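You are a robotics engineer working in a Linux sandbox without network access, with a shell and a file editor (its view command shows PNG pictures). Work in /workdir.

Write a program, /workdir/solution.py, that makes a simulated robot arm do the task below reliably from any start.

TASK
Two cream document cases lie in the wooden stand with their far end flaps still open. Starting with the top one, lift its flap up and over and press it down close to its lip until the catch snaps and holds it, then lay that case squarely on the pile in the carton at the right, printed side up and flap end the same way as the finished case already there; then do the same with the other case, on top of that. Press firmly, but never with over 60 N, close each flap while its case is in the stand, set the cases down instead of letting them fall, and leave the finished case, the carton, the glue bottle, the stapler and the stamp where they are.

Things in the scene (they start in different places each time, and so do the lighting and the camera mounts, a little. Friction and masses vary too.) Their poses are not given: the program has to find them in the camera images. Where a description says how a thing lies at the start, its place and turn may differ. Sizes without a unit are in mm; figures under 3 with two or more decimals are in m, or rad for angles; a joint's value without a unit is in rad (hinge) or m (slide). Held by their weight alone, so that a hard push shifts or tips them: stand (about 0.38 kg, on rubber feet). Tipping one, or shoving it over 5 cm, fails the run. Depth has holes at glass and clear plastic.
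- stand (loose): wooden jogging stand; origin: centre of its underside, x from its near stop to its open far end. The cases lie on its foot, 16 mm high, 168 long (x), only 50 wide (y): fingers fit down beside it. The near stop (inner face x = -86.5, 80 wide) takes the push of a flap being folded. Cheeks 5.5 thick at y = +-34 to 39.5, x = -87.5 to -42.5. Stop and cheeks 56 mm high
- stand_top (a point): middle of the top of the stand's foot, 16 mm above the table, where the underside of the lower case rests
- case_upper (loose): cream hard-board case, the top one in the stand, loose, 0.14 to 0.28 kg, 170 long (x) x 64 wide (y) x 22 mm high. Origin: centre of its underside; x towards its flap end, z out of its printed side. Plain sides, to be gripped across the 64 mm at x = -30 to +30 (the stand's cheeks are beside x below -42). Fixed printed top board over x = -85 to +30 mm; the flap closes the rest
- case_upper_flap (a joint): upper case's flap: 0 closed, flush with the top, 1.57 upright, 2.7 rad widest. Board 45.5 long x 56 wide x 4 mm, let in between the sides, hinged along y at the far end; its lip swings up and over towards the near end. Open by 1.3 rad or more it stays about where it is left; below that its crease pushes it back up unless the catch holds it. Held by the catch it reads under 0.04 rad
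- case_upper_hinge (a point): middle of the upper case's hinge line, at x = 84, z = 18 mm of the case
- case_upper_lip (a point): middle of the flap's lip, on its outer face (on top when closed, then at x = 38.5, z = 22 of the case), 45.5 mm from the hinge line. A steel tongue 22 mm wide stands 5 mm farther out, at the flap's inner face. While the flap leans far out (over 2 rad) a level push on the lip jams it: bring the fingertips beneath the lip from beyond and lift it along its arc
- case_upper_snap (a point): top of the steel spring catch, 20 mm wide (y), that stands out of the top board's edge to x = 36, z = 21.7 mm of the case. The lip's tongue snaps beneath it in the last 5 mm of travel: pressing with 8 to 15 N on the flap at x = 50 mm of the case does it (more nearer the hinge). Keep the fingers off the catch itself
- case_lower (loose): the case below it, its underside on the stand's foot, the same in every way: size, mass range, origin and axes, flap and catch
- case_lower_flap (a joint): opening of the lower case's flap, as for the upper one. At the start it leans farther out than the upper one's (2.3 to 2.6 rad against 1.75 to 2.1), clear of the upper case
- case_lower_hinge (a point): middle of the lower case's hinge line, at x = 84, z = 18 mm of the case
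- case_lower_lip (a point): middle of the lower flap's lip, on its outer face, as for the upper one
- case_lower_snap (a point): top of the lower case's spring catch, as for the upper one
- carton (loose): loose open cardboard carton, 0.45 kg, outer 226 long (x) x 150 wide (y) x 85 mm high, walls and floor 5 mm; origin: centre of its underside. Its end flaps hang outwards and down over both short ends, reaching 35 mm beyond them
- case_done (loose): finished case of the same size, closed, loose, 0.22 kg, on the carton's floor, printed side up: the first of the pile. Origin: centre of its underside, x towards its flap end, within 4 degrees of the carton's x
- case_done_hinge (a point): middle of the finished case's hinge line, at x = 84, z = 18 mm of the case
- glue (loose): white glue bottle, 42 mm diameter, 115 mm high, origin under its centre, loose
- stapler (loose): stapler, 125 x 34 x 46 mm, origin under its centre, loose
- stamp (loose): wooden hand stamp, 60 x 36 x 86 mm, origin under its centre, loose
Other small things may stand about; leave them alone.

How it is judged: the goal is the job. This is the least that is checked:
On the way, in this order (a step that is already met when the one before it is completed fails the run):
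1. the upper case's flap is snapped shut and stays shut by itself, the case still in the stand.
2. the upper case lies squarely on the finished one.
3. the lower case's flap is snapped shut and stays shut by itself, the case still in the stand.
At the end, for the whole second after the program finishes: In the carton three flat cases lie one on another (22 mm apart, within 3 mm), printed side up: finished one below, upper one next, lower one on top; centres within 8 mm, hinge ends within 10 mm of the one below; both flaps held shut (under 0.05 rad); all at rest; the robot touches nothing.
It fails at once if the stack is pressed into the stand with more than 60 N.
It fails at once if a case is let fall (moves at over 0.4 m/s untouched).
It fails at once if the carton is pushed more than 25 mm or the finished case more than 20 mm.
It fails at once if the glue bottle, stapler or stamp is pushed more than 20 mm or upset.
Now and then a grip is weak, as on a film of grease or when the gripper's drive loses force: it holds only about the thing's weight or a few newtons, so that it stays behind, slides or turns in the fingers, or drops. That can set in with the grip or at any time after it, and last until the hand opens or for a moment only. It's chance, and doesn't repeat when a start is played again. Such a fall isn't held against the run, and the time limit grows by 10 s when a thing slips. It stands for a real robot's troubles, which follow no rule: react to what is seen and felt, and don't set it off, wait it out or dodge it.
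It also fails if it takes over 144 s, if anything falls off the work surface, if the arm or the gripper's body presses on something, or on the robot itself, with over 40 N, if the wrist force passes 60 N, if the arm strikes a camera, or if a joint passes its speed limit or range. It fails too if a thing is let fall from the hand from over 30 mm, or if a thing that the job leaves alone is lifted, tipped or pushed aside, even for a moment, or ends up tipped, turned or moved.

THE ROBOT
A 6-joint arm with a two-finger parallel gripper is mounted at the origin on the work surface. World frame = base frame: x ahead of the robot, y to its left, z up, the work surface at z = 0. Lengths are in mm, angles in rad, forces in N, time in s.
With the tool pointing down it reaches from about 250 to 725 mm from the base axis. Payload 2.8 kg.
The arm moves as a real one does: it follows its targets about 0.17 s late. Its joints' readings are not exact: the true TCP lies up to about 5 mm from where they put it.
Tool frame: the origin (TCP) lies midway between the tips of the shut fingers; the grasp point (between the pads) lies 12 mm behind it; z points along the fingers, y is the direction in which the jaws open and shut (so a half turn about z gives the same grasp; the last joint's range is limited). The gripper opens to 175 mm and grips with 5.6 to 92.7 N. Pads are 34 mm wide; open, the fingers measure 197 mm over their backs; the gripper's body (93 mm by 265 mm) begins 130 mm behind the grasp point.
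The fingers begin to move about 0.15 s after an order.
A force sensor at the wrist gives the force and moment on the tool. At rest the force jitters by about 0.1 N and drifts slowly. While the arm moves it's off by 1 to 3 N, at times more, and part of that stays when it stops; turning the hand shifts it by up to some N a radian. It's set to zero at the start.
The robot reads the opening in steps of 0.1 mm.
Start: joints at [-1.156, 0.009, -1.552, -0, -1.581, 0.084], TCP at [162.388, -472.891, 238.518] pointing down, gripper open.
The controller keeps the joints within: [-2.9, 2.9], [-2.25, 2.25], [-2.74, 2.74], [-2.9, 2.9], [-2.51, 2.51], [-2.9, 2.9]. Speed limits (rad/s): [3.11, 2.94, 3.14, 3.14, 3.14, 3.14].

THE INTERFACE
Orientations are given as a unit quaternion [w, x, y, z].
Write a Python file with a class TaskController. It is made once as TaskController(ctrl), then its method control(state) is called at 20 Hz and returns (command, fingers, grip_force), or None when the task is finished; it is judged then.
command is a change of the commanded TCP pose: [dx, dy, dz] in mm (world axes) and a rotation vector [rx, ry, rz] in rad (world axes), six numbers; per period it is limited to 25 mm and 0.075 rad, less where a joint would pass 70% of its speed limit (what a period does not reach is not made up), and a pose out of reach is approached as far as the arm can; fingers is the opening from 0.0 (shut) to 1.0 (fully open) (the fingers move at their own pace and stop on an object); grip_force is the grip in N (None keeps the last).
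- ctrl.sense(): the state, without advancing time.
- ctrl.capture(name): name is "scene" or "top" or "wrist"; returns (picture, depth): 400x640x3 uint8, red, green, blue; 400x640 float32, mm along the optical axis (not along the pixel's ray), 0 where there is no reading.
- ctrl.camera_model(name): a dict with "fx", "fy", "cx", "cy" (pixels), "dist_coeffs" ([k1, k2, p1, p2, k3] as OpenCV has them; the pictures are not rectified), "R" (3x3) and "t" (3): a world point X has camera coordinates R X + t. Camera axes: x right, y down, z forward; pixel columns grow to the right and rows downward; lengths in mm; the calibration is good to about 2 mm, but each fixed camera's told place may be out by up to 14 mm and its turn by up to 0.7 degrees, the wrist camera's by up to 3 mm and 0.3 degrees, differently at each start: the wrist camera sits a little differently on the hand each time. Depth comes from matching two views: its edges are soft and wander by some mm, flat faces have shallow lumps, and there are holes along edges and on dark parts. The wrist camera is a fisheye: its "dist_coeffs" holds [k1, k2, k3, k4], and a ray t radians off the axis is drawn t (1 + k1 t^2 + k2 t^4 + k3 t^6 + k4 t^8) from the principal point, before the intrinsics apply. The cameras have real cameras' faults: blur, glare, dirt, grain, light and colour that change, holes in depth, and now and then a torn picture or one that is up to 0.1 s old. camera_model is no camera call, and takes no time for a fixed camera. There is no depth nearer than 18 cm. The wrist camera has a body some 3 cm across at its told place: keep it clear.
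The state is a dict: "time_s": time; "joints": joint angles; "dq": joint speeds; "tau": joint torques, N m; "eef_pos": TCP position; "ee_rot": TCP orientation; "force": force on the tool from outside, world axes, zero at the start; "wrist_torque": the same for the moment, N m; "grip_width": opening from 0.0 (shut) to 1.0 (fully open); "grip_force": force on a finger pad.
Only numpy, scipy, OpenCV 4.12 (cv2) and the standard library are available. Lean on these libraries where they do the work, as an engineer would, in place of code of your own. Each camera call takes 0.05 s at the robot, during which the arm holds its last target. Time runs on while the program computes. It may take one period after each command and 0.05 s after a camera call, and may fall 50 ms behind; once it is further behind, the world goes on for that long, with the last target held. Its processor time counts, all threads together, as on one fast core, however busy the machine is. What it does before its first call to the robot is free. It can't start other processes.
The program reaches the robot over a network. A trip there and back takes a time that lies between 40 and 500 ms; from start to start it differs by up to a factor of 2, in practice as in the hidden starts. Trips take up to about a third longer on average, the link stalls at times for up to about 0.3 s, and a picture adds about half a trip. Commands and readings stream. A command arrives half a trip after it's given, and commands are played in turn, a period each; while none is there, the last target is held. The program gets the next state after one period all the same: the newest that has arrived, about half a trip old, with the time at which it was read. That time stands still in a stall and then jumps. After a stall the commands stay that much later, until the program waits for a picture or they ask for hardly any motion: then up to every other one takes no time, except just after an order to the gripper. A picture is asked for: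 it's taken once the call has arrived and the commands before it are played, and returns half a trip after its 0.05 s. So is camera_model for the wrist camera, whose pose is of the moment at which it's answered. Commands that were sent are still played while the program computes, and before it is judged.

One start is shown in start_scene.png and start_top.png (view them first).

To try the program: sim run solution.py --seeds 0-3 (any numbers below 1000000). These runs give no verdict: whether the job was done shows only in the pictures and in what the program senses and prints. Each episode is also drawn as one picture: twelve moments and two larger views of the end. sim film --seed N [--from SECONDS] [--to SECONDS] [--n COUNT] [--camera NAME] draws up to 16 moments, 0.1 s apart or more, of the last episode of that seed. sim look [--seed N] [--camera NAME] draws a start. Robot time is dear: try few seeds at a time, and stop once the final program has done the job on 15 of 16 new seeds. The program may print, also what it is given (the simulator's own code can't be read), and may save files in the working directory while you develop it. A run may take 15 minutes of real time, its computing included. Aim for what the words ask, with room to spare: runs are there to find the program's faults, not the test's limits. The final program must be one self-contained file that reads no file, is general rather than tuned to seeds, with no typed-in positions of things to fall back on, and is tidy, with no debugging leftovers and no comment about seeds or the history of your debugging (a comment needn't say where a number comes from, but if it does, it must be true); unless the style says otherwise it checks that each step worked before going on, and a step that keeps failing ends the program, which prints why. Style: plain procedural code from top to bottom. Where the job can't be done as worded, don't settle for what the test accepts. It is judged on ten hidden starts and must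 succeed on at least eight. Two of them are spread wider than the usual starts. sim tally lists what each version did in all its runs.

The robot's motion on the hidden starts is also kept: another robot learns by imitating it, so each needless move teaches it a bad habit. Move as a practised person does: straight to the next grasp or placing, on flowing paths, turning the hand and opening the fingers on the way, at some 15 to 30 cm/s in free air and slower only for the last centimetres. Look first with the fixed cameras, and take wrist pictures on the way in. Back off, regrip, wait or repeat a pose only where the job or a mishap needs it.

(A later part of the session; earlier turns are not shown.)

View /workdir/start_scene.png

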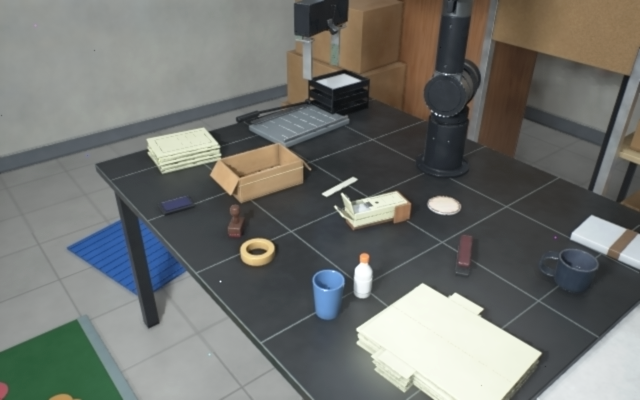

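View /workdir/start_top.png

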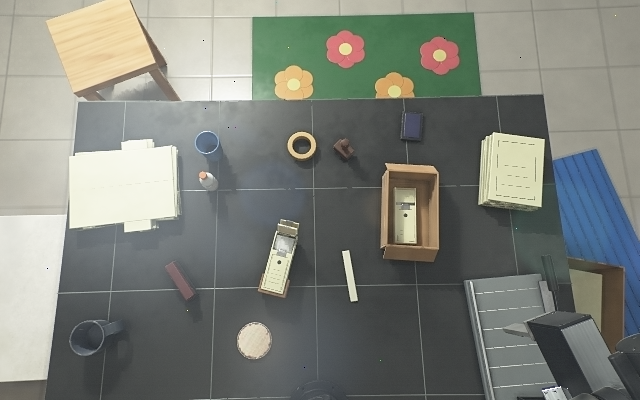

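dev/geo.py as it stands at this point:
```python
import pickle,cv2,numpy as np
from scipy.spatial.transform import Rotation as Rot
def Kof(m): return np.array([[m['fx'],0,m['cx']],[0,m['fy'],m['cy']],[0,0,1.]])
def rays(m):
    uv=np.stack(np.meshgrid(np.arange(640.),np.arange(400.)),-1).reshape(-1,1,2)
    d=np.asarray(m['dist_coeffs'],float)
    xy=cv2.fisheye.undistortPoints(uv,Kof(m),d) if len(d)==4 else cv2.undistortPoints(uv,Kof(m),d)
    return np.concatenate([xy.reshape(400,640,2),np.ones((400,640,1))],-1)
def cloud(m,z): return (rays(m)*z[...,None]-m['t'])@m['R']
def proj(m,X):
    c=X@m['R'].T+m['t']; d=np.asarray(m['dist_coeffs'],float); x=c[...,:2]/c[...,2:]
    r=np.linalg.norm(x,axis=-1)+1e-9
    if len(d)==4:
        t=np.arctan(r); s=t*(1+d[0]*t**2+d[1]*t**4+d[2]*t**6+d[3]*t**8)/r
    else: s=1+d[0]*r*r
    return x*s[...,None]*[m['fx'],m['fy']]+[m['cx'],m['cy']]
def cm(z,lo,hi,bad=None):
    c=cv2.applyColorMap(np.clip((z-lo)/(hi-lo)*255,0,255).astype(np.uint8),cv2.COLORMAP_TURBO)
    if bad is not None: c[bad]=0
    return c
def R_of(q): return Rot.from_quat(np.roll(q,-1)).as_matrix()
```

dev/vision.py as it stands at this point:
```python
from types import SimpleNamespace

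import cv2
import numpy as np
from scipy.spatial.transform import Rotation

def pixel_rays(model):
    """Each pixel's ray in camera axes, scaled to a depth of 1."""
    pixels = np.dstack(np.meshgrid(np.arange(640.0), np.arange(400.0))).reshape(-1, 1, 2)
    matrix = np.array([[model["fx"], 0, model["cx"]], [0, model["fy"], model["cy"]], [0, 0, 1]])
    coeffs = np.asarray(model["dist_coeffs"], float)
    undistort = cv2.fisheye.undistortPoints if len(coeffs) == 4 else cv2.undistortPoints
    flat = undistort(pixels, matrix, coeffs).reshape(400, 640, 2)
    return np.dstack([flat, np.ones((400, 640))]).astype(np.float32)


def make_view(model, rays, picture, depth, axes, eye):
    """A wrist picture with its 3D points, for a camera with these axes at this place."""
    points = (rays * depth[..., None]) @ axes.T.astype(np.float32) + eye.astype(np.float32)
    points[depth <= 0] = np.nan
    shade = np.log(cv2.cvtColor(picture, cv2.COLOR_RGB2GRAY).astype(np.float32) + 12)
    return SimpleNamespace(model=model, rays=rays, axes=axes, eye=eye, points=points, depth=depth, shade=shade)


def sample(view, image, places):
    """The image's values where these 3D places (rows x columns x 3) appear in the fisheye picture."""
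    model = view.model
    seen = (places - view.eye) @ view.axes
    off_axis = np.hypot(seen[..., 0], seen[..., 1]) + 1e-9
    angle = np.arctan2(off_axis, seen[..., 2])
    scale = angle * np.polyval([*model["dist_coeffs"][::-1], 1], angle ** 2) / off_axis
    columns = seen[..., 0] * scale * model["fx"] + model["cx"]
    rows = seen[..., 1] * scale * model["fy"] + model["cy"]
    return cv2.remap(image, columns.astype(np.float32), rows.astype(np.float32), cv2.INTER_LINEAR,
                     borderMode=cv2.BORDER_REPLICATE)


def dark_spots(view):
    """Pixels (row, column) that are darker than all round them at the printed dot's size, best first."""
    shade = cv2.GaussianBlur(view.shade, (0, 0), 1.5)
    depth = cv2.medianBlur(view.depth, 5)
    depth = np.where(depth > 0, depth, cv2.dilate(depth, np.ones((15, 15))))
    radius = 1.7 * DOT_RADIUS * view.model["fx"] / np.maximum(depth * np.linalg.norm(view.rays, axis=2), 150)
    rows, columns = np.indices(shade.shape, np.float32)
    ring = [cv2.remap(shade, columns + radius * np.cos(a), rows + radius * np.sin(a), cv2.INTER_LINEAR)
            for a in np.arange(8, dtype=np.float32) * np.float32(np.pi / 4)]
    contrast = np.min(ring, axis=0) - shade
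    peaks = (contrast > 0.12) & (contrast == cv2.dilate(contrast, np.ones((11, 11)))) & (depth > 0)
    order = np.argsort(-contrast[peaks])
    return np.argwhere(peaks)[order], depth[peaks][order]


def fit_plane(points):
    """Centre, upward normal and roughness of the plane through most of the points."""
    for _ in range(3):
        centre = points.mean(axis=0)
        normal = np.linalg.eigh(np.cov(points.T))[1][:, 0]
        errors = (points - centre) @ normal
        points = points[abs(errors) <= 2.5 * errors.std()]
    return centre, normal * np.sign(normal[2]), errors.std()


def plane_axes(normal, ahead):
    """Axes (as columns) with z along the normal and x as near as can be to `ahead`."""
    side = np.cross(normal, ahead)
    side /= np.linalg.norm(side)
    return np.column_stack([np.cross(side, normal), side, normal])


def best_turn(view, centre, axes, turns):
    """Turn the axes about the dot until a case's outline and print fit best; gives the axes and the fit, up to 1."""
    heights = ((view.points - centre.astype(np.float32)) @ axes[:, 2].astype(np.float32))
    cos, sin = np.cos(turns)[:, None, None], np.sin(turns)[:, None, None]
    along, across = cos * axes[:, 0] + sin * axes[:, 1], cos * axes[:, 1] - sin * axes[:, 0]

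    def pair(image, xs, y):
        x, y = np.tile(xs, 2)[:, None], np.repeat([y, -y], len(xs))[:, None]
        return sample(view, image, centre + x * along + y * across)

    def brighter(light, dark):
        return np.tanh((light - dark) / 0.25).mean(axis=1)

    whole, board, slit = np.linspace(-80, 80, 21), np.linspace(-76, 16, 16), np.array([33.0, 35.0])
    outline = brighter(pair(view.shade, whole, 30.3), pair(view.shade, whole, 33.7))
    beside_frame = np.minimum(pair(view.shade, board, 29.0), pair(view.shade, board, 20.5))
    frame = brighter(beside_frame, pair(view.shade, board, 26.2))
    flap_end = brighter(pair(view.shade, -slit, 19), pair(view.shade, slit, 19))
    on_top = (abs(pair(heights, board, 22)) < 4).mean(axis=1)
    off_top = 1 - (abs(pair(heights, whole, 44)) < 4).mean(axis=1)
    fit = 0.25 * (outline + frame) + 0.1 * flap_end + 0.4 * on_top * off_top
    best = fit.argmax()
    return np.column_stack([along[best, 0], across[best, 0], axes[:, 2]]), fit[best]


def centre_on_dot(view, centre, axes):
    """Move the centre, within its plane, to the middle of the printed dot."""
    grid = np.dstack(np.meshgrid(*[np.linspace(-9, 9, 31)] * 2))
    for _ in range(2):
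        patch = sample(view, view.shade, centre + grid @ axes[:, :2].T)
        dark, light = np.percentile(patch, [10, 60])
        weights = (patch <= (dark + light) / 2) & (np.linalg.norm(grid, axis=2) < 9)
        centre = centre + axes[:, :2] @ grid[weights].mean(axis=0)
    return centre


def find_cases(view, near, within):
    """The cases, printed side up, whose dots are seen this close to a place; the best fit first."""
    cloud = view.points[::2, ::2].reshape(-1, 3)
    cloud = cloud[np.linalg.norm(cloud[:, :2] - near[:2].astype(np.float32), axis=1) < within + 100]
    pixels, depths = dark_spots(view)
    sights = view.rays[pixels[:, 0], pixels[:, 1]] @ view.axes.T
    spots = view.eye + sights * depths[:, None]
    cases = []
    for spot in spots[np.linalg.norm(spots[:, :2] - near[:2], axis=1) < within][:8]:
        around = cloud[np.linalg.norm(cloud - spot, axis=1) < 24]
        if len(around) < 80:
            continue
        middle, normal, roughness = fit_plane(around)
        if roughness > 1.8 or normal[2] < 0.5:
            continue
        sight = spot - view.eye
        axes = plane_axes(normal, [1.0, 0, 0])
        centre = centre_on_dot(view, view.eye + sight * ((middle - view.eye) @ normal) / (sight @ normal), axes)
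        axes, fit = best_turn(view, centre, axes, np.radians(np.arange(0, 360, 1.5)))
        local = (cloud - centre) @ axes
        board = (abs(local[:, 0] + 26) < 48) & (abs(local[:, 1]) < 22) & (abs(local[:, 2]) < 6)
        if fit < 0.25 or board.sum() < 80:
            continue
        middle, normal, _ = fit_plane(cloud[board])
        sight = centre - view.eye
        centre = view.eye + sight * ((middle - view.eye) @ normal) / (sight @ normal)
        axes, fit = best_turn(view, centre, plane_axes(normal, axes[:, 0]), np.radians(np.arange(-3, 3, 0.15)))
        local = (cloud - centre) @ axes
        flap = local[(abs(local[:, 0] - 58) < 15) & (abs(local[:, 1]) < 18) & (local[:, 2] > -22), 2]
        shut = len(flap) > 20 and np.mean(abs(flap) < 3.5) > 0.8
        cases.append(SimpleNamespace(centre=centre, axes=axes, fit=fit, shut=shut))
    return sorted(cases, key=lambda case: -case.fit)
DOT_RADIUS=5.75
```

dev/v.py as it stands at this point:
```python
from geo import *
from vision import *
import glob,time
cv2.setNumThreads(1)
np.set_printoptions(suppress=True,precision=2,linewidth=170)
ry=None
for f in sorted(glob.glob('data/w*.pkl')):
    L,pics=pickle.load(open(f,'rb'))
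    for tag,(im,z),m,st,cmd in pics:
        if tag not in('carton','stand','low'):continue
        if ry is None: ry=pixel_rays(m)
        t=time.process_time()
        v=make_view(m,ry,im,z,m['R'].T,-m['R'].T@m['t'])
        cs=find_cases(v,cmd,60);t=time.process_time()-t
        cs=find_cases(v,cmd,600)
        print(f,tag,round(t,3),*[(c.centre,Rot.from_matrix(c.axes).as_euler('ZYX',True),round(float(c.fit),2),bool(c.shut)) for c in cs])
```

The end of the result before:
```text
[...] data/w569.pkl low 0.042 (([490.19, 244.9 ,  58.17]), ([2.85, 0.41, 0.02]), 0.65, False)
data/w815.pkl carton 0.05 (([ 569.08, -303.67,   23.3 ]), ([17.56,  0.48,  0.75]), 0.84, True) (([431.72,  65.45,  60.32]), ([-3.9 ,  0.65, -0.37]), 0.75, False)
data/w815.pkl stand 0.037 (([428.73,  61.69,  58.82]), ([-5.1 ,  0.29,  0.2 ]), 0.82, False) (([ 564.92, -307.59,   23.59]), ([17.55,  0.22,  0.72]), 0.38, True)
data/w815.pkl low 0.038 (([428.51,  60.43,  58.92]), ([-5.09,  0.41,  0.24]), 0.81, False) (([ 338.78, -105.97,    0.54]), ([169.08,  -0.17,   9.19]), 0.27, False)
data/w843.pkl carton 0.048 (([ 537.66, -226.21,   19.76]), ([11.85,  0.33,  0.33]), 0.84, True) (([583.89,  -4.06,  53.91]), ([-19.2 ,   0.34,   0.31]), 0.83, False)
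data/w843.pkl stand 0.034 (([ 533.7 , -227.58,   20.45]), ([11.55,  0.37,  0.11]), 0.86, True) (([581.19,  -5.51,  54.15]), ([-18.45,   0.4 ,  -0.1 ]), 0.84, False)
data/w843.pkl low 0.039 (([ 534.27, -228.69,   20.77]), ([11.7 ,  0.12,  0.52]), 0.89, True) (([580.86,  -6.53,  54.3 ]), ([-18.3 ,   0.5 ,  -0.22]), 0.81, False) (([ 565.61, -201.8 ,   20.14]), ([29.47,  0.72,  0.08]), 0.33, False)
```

```bash
cd /workdir; python - <<'E'
s=open('dev/vision.py').read()
s=s.replace("def best_turn(view, centre, axes, turns):","def best_turn(view, centre, axes, turns, gap):")
s=s.replace("pair(view.shade, whole, 30.3), pair(view.shade, whole, 33.7)","pair(view.shade, whole, 32 - gap), pair(view.shade, whole, 32 + gap)")
s=s.replace("/ 0.25).mean","/ 0.4).mean").replace("np.linspace(-80, 80, 21), np.linspace(-76, 16, 16)","np.linspace(-82, 82, 36), np.linspace(-76, 16, 24)")
s=s.replace("np.arange(0, 360, 1.5)))","np.arange(0, 360, 2.0)), 2.0)").replace("np.arange(-3, 3, 0.15)))","np.arange(-3, 3, 0.15)), 0.7)")
open('dev/vision.py','w').write(s)
E
cat > dev/v.py <<'E'
from geo import *
from vision import *
import glob,time
cv2.setNumThreads(1)
np.set_printoptions(suppress=True,precision=2,linewidth=170)
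ry=None;o=[[],[],[]]
def draw(v,im,c):
    u,w=np.meshgrid(np.arange(100,-100,-.4),np.arange(45,-45,-.4),indexing='ij')
    p=sample(v,im[:,:,::-1].copy(),c.centre+u[...,None]*c.axes[:,0]+w[...,None]*c.axes[:,1])
    p[((abs(abs(w)-32)<.21)&(abs(u)<85)&(u%10<2))|((abs(abs(u)-85)<.21)&(abs(w)<32)&(w%10<3))]=(0,0,255)
    return p
for f in sorted(glob.glob('data/w*.pkl')):
    L,pics=pickle.load(open(f,'rb'))
    for tag,(im,z),m,st,cmd in pics:
        if tag not in('carton','stand','low'):continue
        if ry is None: ry=pixel_rays(m)
        v=make_view(m,ry,im,z,m['R'].T,-m['R'].T@m['t'])
        cs=find_cases(v,cmd,60);o[('carton','stand','low').index(tag)].append(draw(v,im,cs[0]))
        print(f,tag,*[(c.centre,Rot.from_matrix(c.axes).as_euler('ZYX',True),round(float(c.fit),2),bool(c.shut)) for c in cs])
cv2.imwrite('pics/a.png',np.vstack([np.hstack(x) for x in o]))
E
OMP_NUM_THREADS=1 python dev/v.py | sed 's/array//g'
```

View /workdir/pics/a.png

```text
data/w000.pkl carton (([ 410.41, -244.53,   24.42]), ([9.25, 0.1 , 0.66]), 0.68, True)
data/w000.pkl stand (([434.87, 160.02,  58.27]), ([-12.75,   0.3 ,   0.05]), 0.62, False)
data/w000.pkl low (([434.83, 158.9 ,  58.52]), ([-12.6 ,   0.44,  -0.02]), 0.63, False) (([451.62, 151.28,  58.36]), ([-16.3 ,   0.47,   0.07]), 0.47, False)
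data/w044.pkl carton (([ 479.77, -193.89,   23.77]), ([24.15,  0.29, -0.27]), 0.81, True)
data/w044.pkl stand (([439.69, 183.34,  57.82]), ([-0.  ,  0.5 , -0.18]), 0.77, False)
data/w044.pkl low (([439.62, 182.53,  57.84]), ([-0.15,  0.36, -0.2 ]), 0.7, False)
data/w331.pkl carton (([ 560.6 , -210.18,   23.87]), ([ 6.  ,  0.31, -0.31]), 0.76, True) (([ 597.39, -215.83,   23.45]), ([-1.69,  0.58, -0.33]), 0.36, False)
data/w331.pkl stand (([400.63, 237.68,  58.37]), ([30.45,  0.46,  0.32]), 0.8, False)
data/w331.pkl low (([400.9 , 236.57,  58.43]), ([29.4 ,  0.55, -0.01]), 0.7, False)
data/w569.pkl carton (([ 418.07, -167.75,   25.34]), ([-12.  ,   0.28,  -0.09]), 0.76, True)
data/w569.pkl stand (([489.81, 245.76,  58.2 ]), ([3.35, 0.44, 0.02]), 0.73, False)
data/w569.pkl low (([490.19, 244.9 ,  58.16]), ([3.05, 0.42, 0.03]), 0.62, False)
data/w815.pkl carton (([ 569.08, -303.67,   23.31]), ([16.81,  0.47,  0.77]), 0.79, True) (([ 605.7 , -291.61,   22.95]), ([17.1 ,  0.49,  0.38]), 0.61, False)
data/w815.pkl stand (([428.73,  61.69,  58.81]), ([-4.6 ,  0.29,  0.19]), 0.79, False)
data/w815.pkl low (([428.51,  60.43,  58.92]), ([-4.74,  0.42,  0.22]), 0.76, False)
data/w843.pkl carton (([ 537.66, -226.21,   19.76]), ([11.85,  0.33,  0.33]), 0.79, True) (([ 574.14, -213.98,   19.41]), ([17.2 ,  0.49,  0.33]), 0.43, False)
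data/w843.pkl stand (([581.19,  -5.51,  54.15]), ([-19.7 ,   0.39,  -0.12]), 0.77, False)
data/w843.pkl low (([580.86,  -6.53,  54.3 ]), ([-18.75,   0.5 ,  -0.22]), 0.75, False)
```

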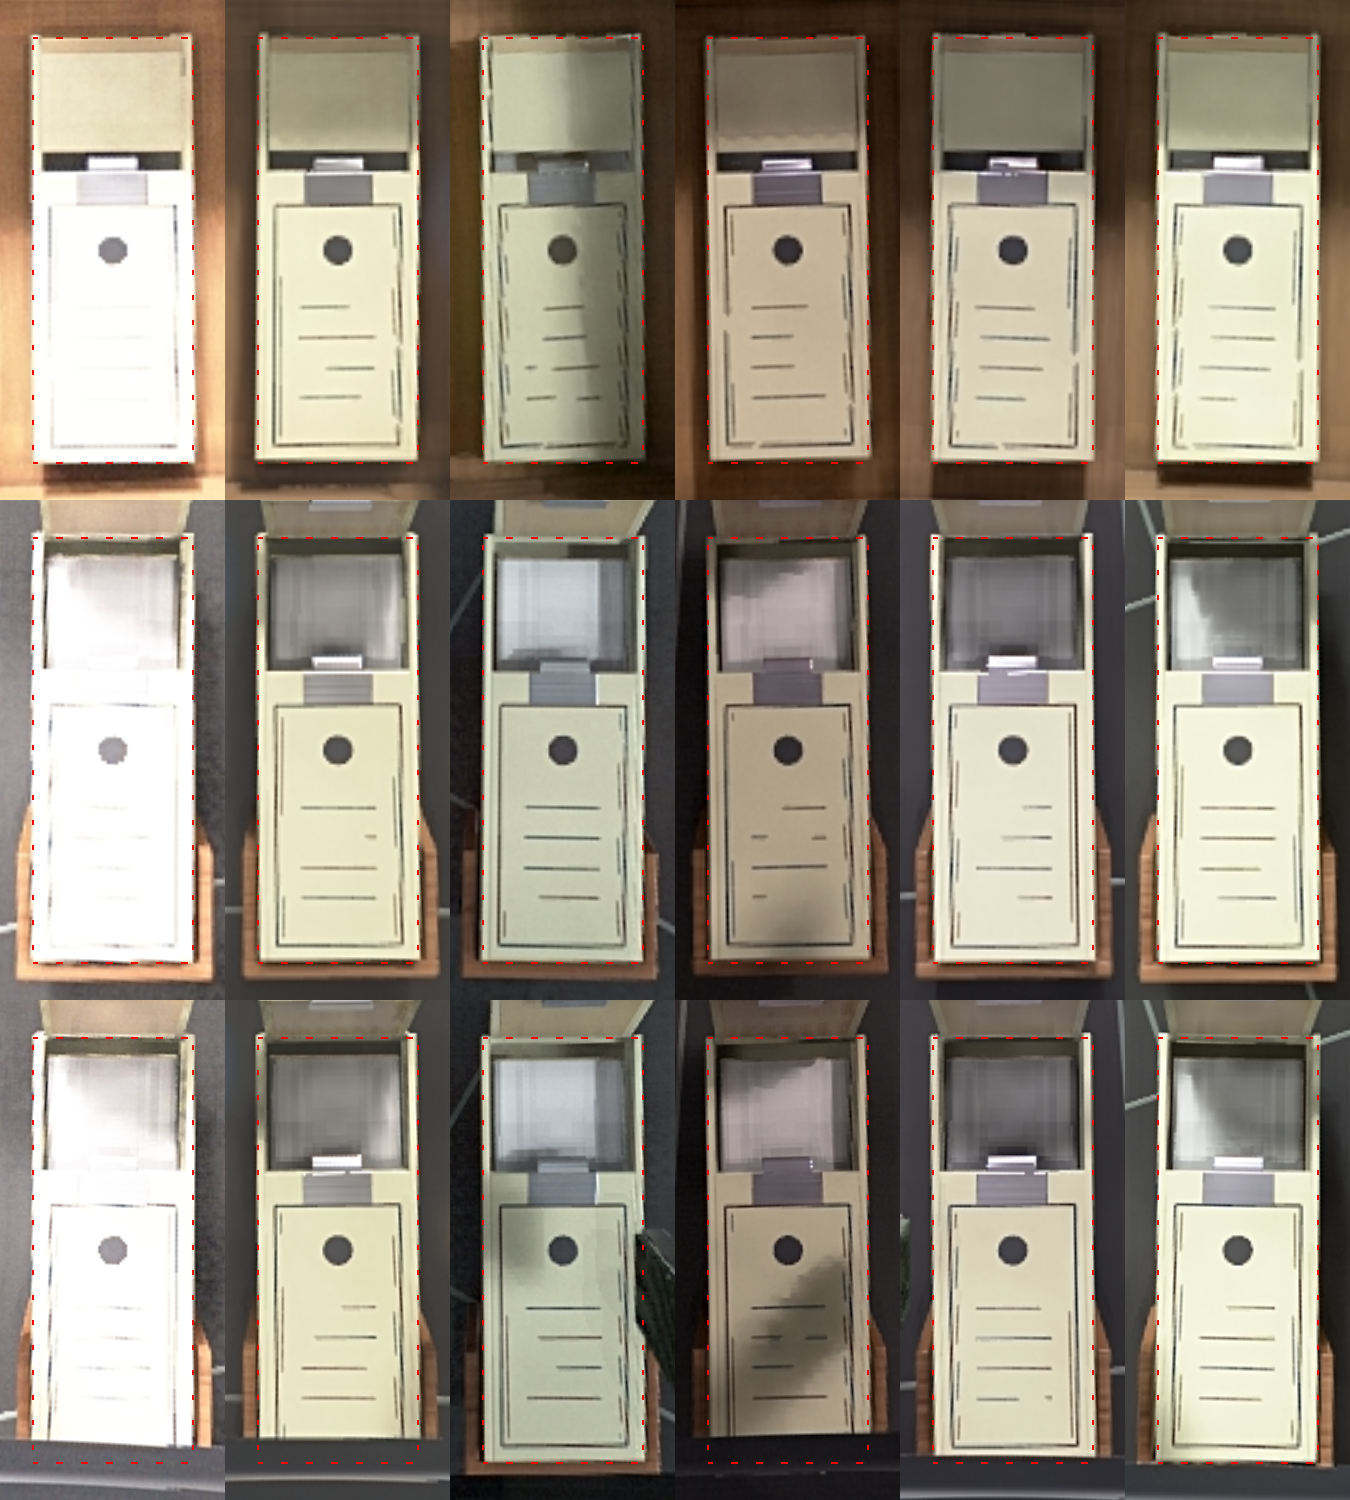

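```bash
cd /workdir; cat dev/coarse.py dev/vision.py > dev/probe3.py; sed -n '/^def Kof/,/^def cloud/p;/^def R_of/p' dev/geo.py | sed 's/Rot\./Rotation./' >> dev/probe3.py; cat >> dev/probe3.py <<'E'
import pickle
class TaskController:
    def __init__(s, ctrl):
        s.c=ctrl; s.g=s.job(); s.log=[]; s.pics=[]; s.f=.6; s.tag=''
    def control(s, st):
        s.st=st
        r=next(s.g,None)
        s.log.append((st,s.cmd.copy(),s.f,s.tag))
        if r is None:
            pickle.dump((s.log,s.pics),open('/workdir/data/x%s.pkl'%s.name,'wb'))
        return r
    def go(s,*legs):
        P=[s.cmd];T=[0]
        for p,v in legs:
            T.append(T[-1]+max(np.linalg.norm((p-P[-1])[:3])/v,abs(p[3]-P[-1][3])/1.1));P.append(p)
        t=np.linspace(0,T[-1],int(T[-1]/.05)+2);P=np.array(P)
        P=np.stack([np.interp(t,T,P[:,i]) for i in range(4)],1)
        w=np.hanning(10)[1:-1];w/=w.sum()
        D=np.diff(P,axis=0);D=np.stack([np.convolve(D[:,i],w) for i in range(4)],1)
        for d in D:
            s.cmd=s.cmd+d
            yield np.r_[d[:3],0,0,d[3]],s.f,40.
    def wait(s,n):
        for i in range(n): yield np.zeros(6),s.f,40.
    def pic(s,tag,cam='wrist'):
        im=s.c.capture(cam);st=s.c.sense();m=s.c.camera_model(cam)
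        s.pics.append((tag,im,m,st,s.cmd.copy()))
    def case(s,near):
        s.pic('c');_,(im,z),m,st,_=s.pics[-1]
        v=make_view(m,pixel_rays(m),im,z,m['R'].T,-m['R'].T@m['t'])
        c=find_cases(v,near,30)[0];print(c)
        return c
    def job(s):
        R=R_of(s.st['ee_rot']);s.cmd=np.r_[s.st['eef_pos'],np.arctan2(R[1,0],R[0,0])]
        s.pic('top','top');_,(im,z),m,_,_=s.pics[-1]
        s.name='%03d'%(abs(m['t'][0]*1000)%1000);print(s.name)
        H=height_map(cloud(m,z),z)
        S=match(H,STAND,np.radians(np.arange(-180,180,5)))[0]
        at=lambda F,x,y,z:np.array([F[0]+np.cos(F[2])*x-np.sin(F[2])*y,F[1]+np.sin(F[2])*x+np.cos(F[2])*y,z,F[2]])
        yield from s.go((at(S,50,0,140),280));yield from s.wait(5)
        c=s.case(S);F=np.r_[c.centre[:2],np.arctan2(c.axes[1,0],c.axes[0,0])];top=c.centre[2];hz=top-4
        s.f=0.;s.tag='arc'
        def tip(a):
            x=max(-45.5*np.cos(a)+4*np.sin(a),-50.5*np.cos(a)) if a>=1.57 else -38*np.cos(a)+4*np.sin(a)
            z=45.5*np.sin(a)+4*np.cos(a)-np.interp(a,[1.57,2.15,2.7],[7.5,12,26]) if a>=1.57 else 38*np.sin(a)+4*np.cos(a)
            return 84+x+17,hz+z
        x,z=tip(2.15)
        yield from s.go((at(F,x+8,0,135),200),(at(F,x+8,0,z-1),150),*[(at(F,tip(a)[0],0,tip(a)[1]),60) for a in np.linspace(2.15,.22,20)])
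        yield from s.wait(12);s.tag='press';f0=s.st['force'][2]
        while s.st['force'][2]-f0<18 and s.cmd[2]>top-10:
            s.cmd[2]-=.15;yield np.array([0,0,-.15,0,0,0]),0.,40.
        s.tag='hold';yield from s.wait(25)
        s.tag='up';yield from s.go((at(F,63,0,top+20),100));s.f=.52
        yield from s.go((at(F,0,0,top+20),100));yield from s.wait(5)
        s.case(S)
E
sim run dev/probe3.py --seeds 0; cat > dev/l.py <<'E'
import pickle,sys,numpy as np
np.set_printoptions(suppress=True,precision=1,linewidth=170,floatmode='fixed')
L,p=pickle.load(open(sys.argv[1],'rb'))
for st,cmd,f,tag in L:
    if tag: print('%.2f'%st['time_s'],tag,cmd[:3],st['eef_pos'],st['force'],round(st['grip_width']*175,1))
E
python dev/l.py data/x000.pkl
```

```text
seed 0: ran (17.56 s, 0.32 s of it while the program computed)
  peaks (forces smoothed over 0.04 s; joint_speed as a share of its limit): {'wrist_N': 27.1, 'joint_speed': 0.24}
  printed:
    000
    namespace(centre=array([435.75014837, 160.98279111,  57.93253389]), axes=array([[ 0.97643062,  0.21559734,  0.0100512 ],
           [-0.21559808,  0.97648165, -0.00102195],
           [-0.01003515, -0.00116916,  0.99994896]]), fit=np.float64(0.48872381846110025), shut=np.False_)
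    namespace(centre=array([434.8048179 , 159.92876727,  58.64355537]), axes=array([[ 9.78116547e-01,  2.07914820e-01,  7.71020892e-03],
           [-2.07925966e-01,  9.78144341e-01,  6.64520673e-04],
           [-7.40353352e-03, -2.25313130e-03,  9.99970055e-01]]), fit=np.float64(0.7312467336654663), shut=np.True_)
seed 0 drawn, picture: /workdir/pics/film_13_0.png
1 run
3.67 arc [499.5 146.0 140.0] [487.5 126.2 144.2] [-3.5  0.3 -0.3] 105.0
4.60 arc [500.7 145.8 139.9] [499.2 145.9 140.3] [-3.7 -1.0 -0.2] 105.0
4.65 arc [503.4 145.2 139.7] [499.2 146.0 140.3] [-3.8 -1.1 -0.3] 105.0
4.70 arc [508.2 144.2 139.4] [499.2 146.0 140.3] [-3.9 -1.0 -0.2] 105.0
4.75 arc [515.1 142.8 138.9] [499.3 146.0 140.3] [-3.8 -1.2 -0.2] 105.0
4.80 arc [523.6 141.0 138.3] [499.3 146.0 140.3] [-3.8 -1.1 -0.3] 105.0
4.85 arc [533.0 139.1 137.6] [499.2 146.0 140.3] [-3.8 -1.2 -0.3] 105.0
4.90 arc [542.4 137.1 136.8] [499.3 146.0 140.3] [-3.8 -1.1 -0.3] 105.0
4.95 arc [551.2 135.3 135.5] [499.3 146.0 140.3] [-3.9 -1.1 -0.4] 105.0
5.00 arc [558.6 133.7 133.3] [499.5 146.1 140.3] [-4.2 -1.3 -0.3] 105.0
5.05 arc [564.1 132.6 129.8] [500.1 146.3 140.4] [-4.4 -1.5 -0.2] 99.5
5.10 arc [567.5 131.9 124.8] [501.7 146.8 140.5] [-5.5 -0.7 -0.5] 89.4
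5.15 arc [569.2 131.5 118.5] [504.7 146.8 140.5] [-6.3 -0.8 -0.5] 77.5
5.19 arc [569.7 131.4 111.5] [508.7 146.3 140.5] [-5.2 -1.5  0.1] 67.3
5.25 arc [569.8 131.4 104.2] [516.0 145.0 140.1] [-4.9 -2.0  0.3] 52.7
5.30 arc [569.7 131.4  97.0] [523.5 143.5 139.5] [-4.0 -1.1 -0.5] 40.0
5.35 arc [569.4 131.5  90.3] [532.0 141.8 138.7] [-4.0 -1.1  0.7] 27.5
5.40 arc [568.7 131.6  84.9] [540.6 140.1 137.6] [-4.0 -0.7 -0.6] 14.8
5.45 arc [567.4 131.9  81.1] [548.7 138.3 135.9] [-3.2 -1.0  0.8] 5.3
5.50 arc [565.6 132.3  79.1] [555.0 136.5 133.2] [-3.0 -1.5  0.7] 1.8
5.55 arc [563.4 132.8  78.8] [560.0 134.9 129.5] [-3.0 -1.0  1.6] 0.7
5.60 arc [561.0 133.3  79.6] [564.0 133.8 124.6] [-2.8 -1.0  1.1] 0.4
5.65 arc [558.6 133.9  81.0] [566.6 133.1 119.1] [-4.0 -1.5 -1.1] 0.4
5.70 arc [556.3 134.4  82.7] [569.0 132.9 113.8] [-3.0 -1.5  0.5] 0.4
5.75 arc [553.9 134.9  84.3] [570.2 132.7 107.8] [-3.0 -1.4  0.8] 0.4
5.80 arc [551.5 135.4  85.9] [570.2 132.5 101.3] [-3.2 -1.2  0.1] 0.4
5.85 arc [549.0 136.0  87.4] [569.5 132.3  94.9] [-3.4 -1.1 -0.8] 0.4
5.90 arc [546.4 136.5  88.7] [568.4 132.0  89.3] [-3.7 -2.0 -0.5] 0.4
5.95 arc [543.8 137.1  89.8] [567.0 131.5  85.0] [-3.2 -1.2  0.1] 0.4
5.99 arc [541.1 137.7  90.7] [565.5 131.1  82.0] [-3.1 -0.8 -1.0] 0.4
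6.05 arc [538.3 138.3  91.3] [563.0 130.7  79.3] [-3.6 -1.4 -1.4] 0.4
6.10 arc [535.5 139.0  91.7] [560.8 131.0  78.9] [-3.6 -1.0 -1.3] 0.4
6.14 arc [532.6 139.6  91.7] [559.2 131.6  79.8] [-3.5 -1.2 -0.9] 0.4
6.20 arc [529.8 140.2  91.5] [557.2 132.8  81.8] [-3.3 -1.5 -0.5] 0.4
6.25 arc [527.0 140.8  91.0] [555.7 133.9  83.8] [-3.7 -1.3 -0.4] 0.4
6.30 arc [524.2 141.5  90.3] [554.0 135.0  85.7] [-3.7 -1.5 -0.3] 0.4
6.35 arc [521.5 142.1  89.4] [551.9 135.9  87.4] [-3.0 -1.2 -0.1] 0.4
6.40 arc [518.8 142.6  88.3] [549.1 136.6  88.7] [-3.3 -1.4 -0.6] 0.4
6.45 arc [516.3 143.2  87.0] [546.1 137.1  89.8] [-3.3 -1.1 -0.6] 0.4
6.50 arc [513.8 143.7  85.4] [543.1 137.7  90.6] [-3.7 -1.5 -0.6] 0.4
6.55 arc [511.5 144.3  83.7] [540.2 138.3  91.2] [-3.7 -1.7 -0.7] 0.4
6.60 arc [509.3 144.7  81.8] [537.2 138.9  91.6] [-3.0 -1.7 -0.6] 0.4
6.65 arc [507.3 145.2  79.8] [534.1 139.4  91.7] [-2.4 -1.5 -0.7] 0.4
6.70 arc [505.5 145.6  77.5] [530.7 139.9  91.6] [-2.0 -1.4 -0.4] 0.4
6.75 arc [503.8 146.0  75.2] [527.3 140.3  91.2] [-2.8 -1.5 -0.4] 0.4
6.80 arc [502.3 146.3  72.8] [524.0 140.7  90.6] [-3.4 -1.7 -0.6] 0.4
6.85 arc [501.0 146.6  70.5] [521.5 141.4  89.8] [-2.4 -1.7  0.1] 0.4
6.90 arc [500.1 146.8  68.6] [519.1 142.0  88.8] [-3.2 -1.9  1.4] 0.4
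6.95 arc [499.5 146.9  67.3] [516.7 142.7  87.6] [-3.4 -2.0  1.2] 0.4
7.00 arc [499.2 147.0  66.5] [514.4 143.3  86.2] [-3.5 -1.8  1.3] 0.4
7.05 arc [499.0 147.0  66.2] [512.1 143.8  84.5] [-3.8 -2.1  1.9] 0.4
7.10 arc [499.0 147.0  66.1] [510.0 144.3  82.7] [-3.9 -1.4  2.1] 0.4
7.15 arc [499.0 147.0  66.1] [508.0 144.8  80.7] [-3.9 -1.6  2.4] 0.4
7.20 arc [499.0 147.0  66.1] [506.1 145.2  78.5] [-4.3 -1.2  1.8] 0.4
7.24 arc [499.0 147.0  66.1] [504.6 145.6  76.7] [-4.1 -1.4  1.3] 0.4
7.30 arc [499.0 147.0  66.1] [502.9 145.9  74.1] [-4.6 -1.8  1.6] 0.4
7.35 arc [499.0 147.0  66.1] [501.6 146.2  72.1] [-4.3 -1.5  1.8] 0.4
7.40 arc [499.0 147.0  66.1] [500.7 146.5  70.2] [-4.4 -1.5  1.6] 0.4
7.45 arc [499.0 147.0  66.1] [499.9 146.6  68.7] [-4.1 -1.6  0.8] 0.4
7.50 arc [499.0 147.0  66.1] [499.5 146.7  67.7] [-3.8 -1.6  1.2] 0.4
7.55 arc [499.0 147.0  66.1] [499.3 146.8  67.1] [-3.7 -1.4  1.1] 0.4
7.60 arc [499.0 147.0  66.1] [499.2 146.8  66.8] [-3.8 -1.4  1.2] 0.4
7.65 arc [499.0 147.0  66.1] [499.1 146.9  66.6] [-3.9 -1.5  1.3] 0.4
7.70 arc [499.0 147.0  66.1] [499.1 146.9  66.6] [-3.9 -1.3  1.3] 0.4
7.75 press [499.0 147.0  66.0] [499.1 146.9  66.5] [-3.9 -1.3  1.2] 0.4
7.79 press [499.0 147.0  65.8] [499.1 146.9  66.5] [-3.8 -1.3  1.2] 0.4
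7.85 press [499.0 147.0  65.7] [499.1 146.9  66.5] [-3.8 -1.4  1.3] 0.4
7.90 press [499.0 147.0  65.5] [499.1 146.9  66.5] [-3.7 -1.3  1.3] 0.4
7.94 press [499.0 147.0  65.4] [499.1 146.9  66.5] [-3.7 -1.4  1.3] 0.4
7.99 press [499.0 147.0  65.2] [499.1 146.9  66.4] [-3.7 -1.5  1.2] 0.4
8.05 press [499.0 147.0  65.1] [499.1 147.0  66.4] [-3.5 -1.4  1.2] 0.4
8.10 press [499.0 147.0  64.9] [499.1 146.9  66.4] [-3.4 -1.4  1.3] 0.4
8.15 press [499.0 147.0  64.8] [499.1 147.0  66.4] [-3.5 -1.5  1.3] 0.4
8.20 press [499.0 147.0  64.6] [499.1 147.0  66.4] [-3.6 -1.5  1.3] 0.4
8.25 press [499.0 147.0  64.5] [499.1 147.0  66.3] [-3.7 -1.6  1.4] 0.4
8.29 press [499.0 147.0  64.3] [499.1 147.0  66.3] [-3.8 -1.5  1.4] 0.4
8.35 press [499.0 147.0  64.2] [499.0 147.0  66.2] [-4.1 -1.5  1.7] 0.4
8.40 press [499.0 147.0  64.0] [499.0 147.0  66.1] [-4.2 -1.4  1.6] 0.4
8.45 press [499.0 147.0  63.9] [499.1 147.0  66.0] [-4.3 -1.2  1.7] 0.4
8.50 press [499.0 147.0  63.7] [499.1 147.0  66.0] [-4.2 -1.1  1.6] 0.4
8.55 press [499.0 147.0  63.6] [499.1 147.1  65.9] [-4.4 -1.0  1.6] 0.4
8.60 press [499.0 147.0  63.4] [499.2 147.1  65.8] [-4.3 -1.1  1.6] 0.4
8.65 press [499.0 147.0  63.3] [499.2 147.1  65.7] [-4.4 -1.2  1.5] 0.4
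8.70 press [499.0 147.0  63.1] [499.2 147.1  65.7] [-4.4 -1.1  1.7] 0.4
8.75 press [499.0 147.0  63.0] [499.3 147.1  65.6] [-4.4 -1.0  1.6] 0.4
8.80 press [499.0 147.0  62.8] [499.3 147.1  65.5] [-4.3 -1.0  1.6] 0.4
8.85 press [499.0 147.0  62.7] [499.3 147.1  65.5] [-4.5 -1.0  1.5] 0.4
8.90 press [499.0 147.0  62.5] [499.4 147.2  65.4] [-4.5 -1.1  1.6] 0.4
8.94 press [499.0 147.0  62.4] [499.4 147.2  65.3] [-4.6 -1.1  1.7] 0.4
9.00 press [499.0 147.0  62.2] [499.4 147.2  65.1] [-4.6 -1.1  1.9] 0.4
9.05 press [499.0 147.0  62.1] [499.4 147.2  64.8] [-4.8 -1.2  1.6] 0.4
9.10 press [499.0 147.0  61.9] [499.3 147.1  64.4] [-4.7 -1.0  1.5] 0.4
9.15 press [499.0 147.0  61.8] [499.2 147.1  64.1] [-4.4 -0.8  1.6] 0.4
9.20 press [499.0 147.0  61.6] [499.1 147.1  63.8] [-4.4 -1.0  1.6] 0.4
9.25 press [499.0 147.0  61.5] [499.1 147.1  63.6] [-4.5 -0.9  1.7] 0.4
9.30 press [499.0 147.0  61.3] [499.1 147.1  63.3] [-4.4 -0.9  1.7] 0.4
9.35 press [499.0 147.0  61.2] [499.0 147.0  63.1] [-4.2 -0.8  1.6] 0.4
9.40 press [499.0 147.0  61.0] [499.0 147.0  63.0] [-4.4 -0.8  1.6] 0.4
9.44 press [499.0 147.0  60.9] [499.0 147.0  62.8] [-4.6 -0.8  1.8] 0.4
9.50 press [499.0 147.0  60.7] [499.0 147.0  62.6] [-4.5 -0.9  1.4] 0.4
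9.54 press [499.0 147.0  60.6] [499.0 147.0  62.5] [-4.4 -1.0  1.4] 0.4
9.60 press [499.0 147.0  60.4] [499.0 147.0  62.3] [-4.4 -1.1  1.7] 0.4
9.65 press [499.0 147.0  60.3] [499.0 147.0  62.1] [-4.5 -1.3  1.6] 0.4
9.70 press [499.0 147.0  60.1] [499.0 147.0  62.0] [-4.5 -1.3  1.5] 0.4
9.75 press [499.0 147.0  60.0] [499.0 147.0  61.8] [-4.6 -1.4  1.5] 0.4
9.80 press [499.0 147.0  59.8] [498.9 147.0  61.7] [-4.5 -1.2  1.6] 0.4
9.85 press [499.0 147.0  59.7] [499.0 147.0  61.5] [-4.4 -1.2  1.8] 0.4
9.90 press [499.0 147.0  59.5] [499.0 147.0  61.4] [-4.6 -1.2  1.7] 0.4
9.95 press [499.0 147.0  59.4] [499.0 147.0  61.3] [-4.8 -1.2  3.2] 0.4
10.00 press [499.0 147.0  59.2] [499.0 147.0  61.2] [-5.1 -1.3  4.1] 0.4
10.04 press [499.0 147.0  59.1] [499.0 147.0  61.2] [-5.5 -1.2  4.8] 0.4
10.10 press [499.0 147.0  58.9] [499.0 147.0  61.1] [-5.2 -1.4  5.5] 0.4
10.14 press [499.0 147.0  58.8] [499.1 147.0  61.0] [-5.2 -1.1  5.6] 0.4
10.19 press [499.0 147.0  58.6] [499.1 147.0  60.8] [-5.2 -1.0  5.9] 0.4
10.25 press [499.0 147.0  58.5] [499.1 147.0  60.7] [-5.5 -1.2  6.0] 0.4
10.30 press [499.0 147.0  58.3] [499.1 147.0  60.5] [-5.3 -1.3  6.3] 0.4
10.35 press [499.0 147.0  58.2] [499.1 147.1  60.4] [-5.4 -1.3  6.4] 0.4
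10.40 press [499.0 147.0  58.0] [499.1 147.0  60.3] [-5.5 -1.1  6.6] 0.4
10.45 press [499.0 147.0  57.9] [499.1 147.1  60.2] [-5.5 -0.9  6.7] 0.4
10.50 press [499.0 147.0  57.7] [499.1 147.1  60.0] [-5.4 -1.0  6.3] 0.4
10.55 press [499.0 147.0  57.6] [499.1 147.1  59.8] [-5.2 -1.0  5.2] 0.4
10.60 press [499.0 147.0  57.4] [499.1 147.1  59.6] [-4.8 -1.0  3.7] 0.4
10.65 press [499.0 147.0  57.3] [499.1 147.1  59.3] [-4.6 -1.0  3.4] 0.4
10.70 press [499.0 147.0  57.1] [499.1 147.0  59.0] [-4.3 -0.9  2.6] 0.4
10.75 press [499.0 147.0  57.0] [499.0 147.0  58.7] [-4.5 -0.8  1.8] 0.4
10.79 press [499.0 147.0  56.8] [499.0 147.0  58.5] [-4.4 -1.0  1.0] 0.4
10.85 press [499.0 147.0  56.7] [499.0 146.9  58.3] [-3.9 -1.2  0.2] 0.4
10.90 press [499.0 147.0  56.5] [499.0 146.8  58.1] [-3.8 -1.1  0.3] 0.4
10.95 press [499.0 147.0  56.4] [499.0 146.9  58.0] [-3.8 -1.1  0.1] 0.4
11.00 press [499.0 147.0  56.2] [499.0 146.8  57.9] [-3.7 -1.0 -0.0] 0.4
11.04 press [499.0 147.0  56.1] [499.0 146.9  57.8] [-3.8 -1.1  0.1] 0.4
11.10 press [499.0 147.0  55.9] [499.0 146.9  57.7] [-4.0 -1.3  0.8] 0.4
11.15 press [499.0 147.0  55.8] [499.0 146.9  57.7] [-4.3 -1.1  1.3] 0.4
11.20 press [499.0 147.0  55.6] [499.0 146.9  57.6] [-4.5 -1.0  1.4] 0.4
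11.25 press [499.0 147.0  55.5] [499.0 146.9  57.5] [-4.7 -1.0  1.5] 0.4
11.29 press [499.0 147.0  55.3] [499.0 146.9  57.3] [-5.0 -1.0  2.7] 0.4
11.35 press [499.0 147.0  55.2] [499.0 146.9  57.3] [-5.5 -0.9  4.4] 0.4
11.40 press [499.0 147.0  55.0] [499.0 146.9  57.2] [-5.8 -1.0  5.6] 0.4
11.45 press [499.0 147.0  54.9] [499.0 146.9  57.2] [-6.1 -1.0  6.9] 0.4
11.50 press [499.0 147.0  54.7] [499.0 146.9  57.1] [-6.4 -1.0  7.8] 0.4
11.55 press [499.0 147.0  54.6] [499.1 146.9  57.1] [-6.2 -1.1  8.8] 0.4
11.60 press [499.0 147.0  54.4] [499.2 146.9  57.1] [-6.5 -1.3  9.8] 0.4
11.65 press [499.0 147.0  54.3] [499.2 146.9  57.0] [-6.6 -1.3 11.0] 0.4
11.70 press [499.0 147.0  54.1] [499.2 146.9  57.0] [-6.8 -1.5 11.9] 0.4
11.75 press [499.0 147.0  54.0] [499.3 146.9  57.0] [-6.9 -1.7 13.0] 0.4
11.80 press [499.0 147.0  53.8] [499.3 147.0  57.0] [-7.0 -1.6 14.1] 0.4
11.84 press [499.0 147.0  53.7] [499.3 147.0  56.9] [-7.3 -1.8 14.9] 0.4
11.90 press [499.0 147.0  53.5] [499.4 147.0  56.9] [-7.3 -1.8 16.0] 0.4
11.95 press [499.0 147.0  53.4] [499.4 147.0  56.9] [-7.4 -1.9 17.0] 0.4
11.99 press [499.0 147.0  53.2] [499.5 147.0  56.9] [-7.6 -1.9 17.9] 0.4
12.05 press [499.0 147.0  53.1] [499.5 147.0  56.8] [-7.9 -2.0 19.0] 0.4
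12.10 hold [499.0 147.0  53.1] [499.6 147.0  56.8] [-8.1 -2.1 20.0] 0.4
12.15 hold [499.0 147.0  53.1] [499.6 147.1  56.8] [-8.1 -2.2 21.1] 0.4
12.20 hold [499.0 147.0  53.1] [499.7 147.1  56.7] [-8.4 -2.2 22.1] 0.4
12.25 hold [499.0 147.0  53.1] [499.7 147.1  56.7] [-8.6 -1.6 22.9] 0.4
12.30 hold [499.0 147.0  53.1] [500.0 147.2  56.7] [-8.0 -1.3 22.7] 0.4
12.35 hold [499.0 147.0  53.1] [500.1 147.2  56.6] [-8.1 -1.3 23.6] 0.4
12.40 hold [499.0 147.0  53.1] [500.2 147.2  56.6] [-8.4 -1.5 24.7] 0.4
12.45 hold [499.0 147.0  53.1] [500.3 147.3  56.6] [-8.5 -1.5 25.4] 0.4
12.50 hold [499.0 147.0  53.1] [500.3 147.3  56.5] [-8.2 -1.5 26.0] 0.4
12.55 hold [499.0 147.0  53.1] [500.4 147.3  56.5] [-8.4 -1.5 26.5] 0.4
12.59 hold [499.0 147.0  53.1] [500.4 147.3  56.5] [-8.5 -1.5 26.5] 0.4
12.65 hold [499.0 147.0  53.1] [500.4 147.3  56.5] [-8.4 -1.5 26.6] 0.4
12.70 hold [499.0 147.0  53.1] [500.4 147.3  56.5] [-8.4 -1.5 26.6] 0.4
12.75 hold [499.0 147.0  53.1] [500.4 147.3  56.5] [-8.5 -1.6 26.7] 0.4
12.79 hold [499.0 147.0  53.1] [500.5 147.3  56.5] [-8.5 -1.5 26.7] 0.4
12.85 hold [499.0 147.0  53.1] [500.5 147.3  56.5] [-8.5 -1.6 26.7] 0.4
12.90 hold [499.0 147.0  53.1] [500.4 147.3  56.5] [-8.5 -1.5 26.7] 0.4
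12.95 hold [499.0 147.0  53.1] [500.4 147.3  56.5] [-8.6 -1.6 26.6] 0.4
13.00 hold [499.0 147.0  53.1] [500.4 147.3  56.5] [-8.5 -1.6 26.6] 0.4
13.05 hold [499.0 147.0  53.1] [500.4 147.3  56.5] [-8.5 -1.6 26.7] 0.4
13.09 hold [499.0 147.0  53.1] [500.4 147.3  56.5] [-8.5 -1.5 26.7] 0.4
13.15 hold [499.0 147.0  53.1] [500.4 147.3  56.5] [-8.4 -1.6 26.7] 0.4
13.20 hold [499.0 147.0  53.1] [500.4 147.3  56.5] [-8.5 -1.5 26.7] 0.4
13.25 hold [499.0 147.0  53.1] [500.4 147.3  56.5] [-8.5 -1.6 26.7] 0.4
13.29 hold [499.0 147.0  53.1] [500.4 147.3  56.5] [-8.5 -1.5 26.7] 0.4
13.35 up [499.0 147.0  53.2] [500.4 147.3  56.5] [-8.5 -1.6 26.7] 0.4
13.40 up [499.0 147.0  53.8] [500.4 147.3  56.5] [-8.5 -1.6 26.7] 0.4
13.45 up [498.9 147.0  55.2] [500.4 147.3  56.5] [-8.6 -1.6 26.7] 0.4
13.50 up [498.7 147.1  57.7] [500.5 147.3  56.5] [-8.5 -1.6 26.7] 0.4
13.55 up [498.4 147.1  61.2] [500.4 147.3  56.5] [-8.5 -1.6 26.7] 0.4
13.60 up [498.1 147.2  65.5] [500.4 147.3  56.5] [-8.6 -1.6 26.7] 0.4
13.65 up [497.8 147.3  69.8] [500.4 147.3  56.5] [-8.5 -1.5 26.7] 0.4
13.70 up [497.6 147.3  73.3] [500.4 147.3  56.5] [-8.5 -1.6 26.7] 0.4
13.75 up [497.4 147.4  75.8] [500.4 147.3  56.5] [-8.6 -1.6 26.7] 0.4
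13.80 up [497.3 147.4  77.2] [500.5 147.3  56.5] [-8.6 -1.6 26.7] 0.4
13.85 up [497.3 147.4  77.8] [500.4 147.3  56.5] [-8.5 -1.6 26.7] 0.4
13.90 up [497.3 147.4  77.9] [500.5 147.3  56.5] [-8.5 -1.6 26.7] 0.4
13.95 up [497.1 147.4  77.9] [500.4 147.3  56.5] [-7.1 -1.0 25.1] 0.4
14.00 up [496.6 147.5  77.9] [500.2 147.3  57.0] [-2.5  1.7 11.8] 0.4
14.05 up [495.2 147.8  77.9] [499.1 146.8  58.0] [-3.6 -0.4 -0.6] 0.4
14.10 up [492.9 148.4  77.9] [497.2 146.1  59.9] [-4.4 -1.2 -0.7] 0.4
14.15 up [489.5 149.1  77.9] [496.4 146.0  63.2] [-4.3 -0.8 -0.9] 0.4
14.20 up [485.3 150.0  77.9] [496.6 146.2  67.2] [-4.1 -1.1 -0.1] 0.4
14.25 up [480.7 151.1  77.9] [497.2 146.7  71.0] [-3.5 -1.1  0.4] 0.4
14.30 up [476.0 152.1  77.9] [497.6 147.0  73.9] [-3.8 -1.0  0.7] 0.4
14.35 up [471.2 153.1  77.9] [497.7 147.1  75.8] [-3.6 -1.1  0.4] 0.4
14.40 up [466.5 154.2  77.9] [497.5 147.2  76.7] [-3.5 -1.6  0.3] 0.4
14.45 up [461.8 155.2  77.9] [497.2 147.2  77.2] [-3.9 -1.4 -0.5] 3.4
14.50 up [457.0 156.3  77.9] [497.2 147.6  78.0] [-3.4 -1.1  0.1] 12.4
14.55 up [452.3 157.3  77.9] [496.7 148.1  78.8] [-2.9 -1.2  0.2] 23.8
14.60 up [447.7 158.3  77.9] [494.7 148.6  79.0] [-2.8 -1.2  0.1] 36.1
14.65 up [443.5 159.3  77.9] [491.3 149.0  78.8] [-3.1 -1.3 -0.2] 48.6
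14.69 up [440.1 160.0  77.9] [487.9 149.5  78.6] [-3.3 -1.3 -0.3] 59.0
14.75 up [437.8 160.5  77.9] [482.5 150.4  78.5] [-3.6 -1.5 -0.2] 73.9
14.79 up [436.4 160.8  77.9] [478.5 151.1  78.5] [-3.5 -1.4  0.1] 83.4
14.85 up [435.9 161.0  77.9] [472.9 152.2  78.6] [-3.9 -1.2 -0.5] 88.7
14.90 up [435.8 161.0  77.9] [468.1 153.2  78.6] [-4.1 -1.4 -0.3] 90.2
14.95 up [435.8 161.0  77.9] [463.3 154.2  78.7] [-4.2 -1.3 -0.1] 90.7
15.00 up [435.8 161.0  77.9] [458.8 155.3  78.7] [-4.0 -1.3 -0.4] 90.9
15.05 up [435.8 161.0  77.9] [454.4 156.5  78.7] [-4.1 -1.6  0.4] 91.0
15.10 up [435.8 161.0  77.9] [450.0 157.5  78.6] [-4.2 -0.6  0.3] 91.0
15.15 up [435.8 161.0  77.9] [446.1 158.4  78.6] [-4.7 -0.9 -0.3] 91.0
15.19 up [435.8 161.0  77.9] [443.2 159.1  78.7] [-3.8 -0.8  0.3] 91.0
```

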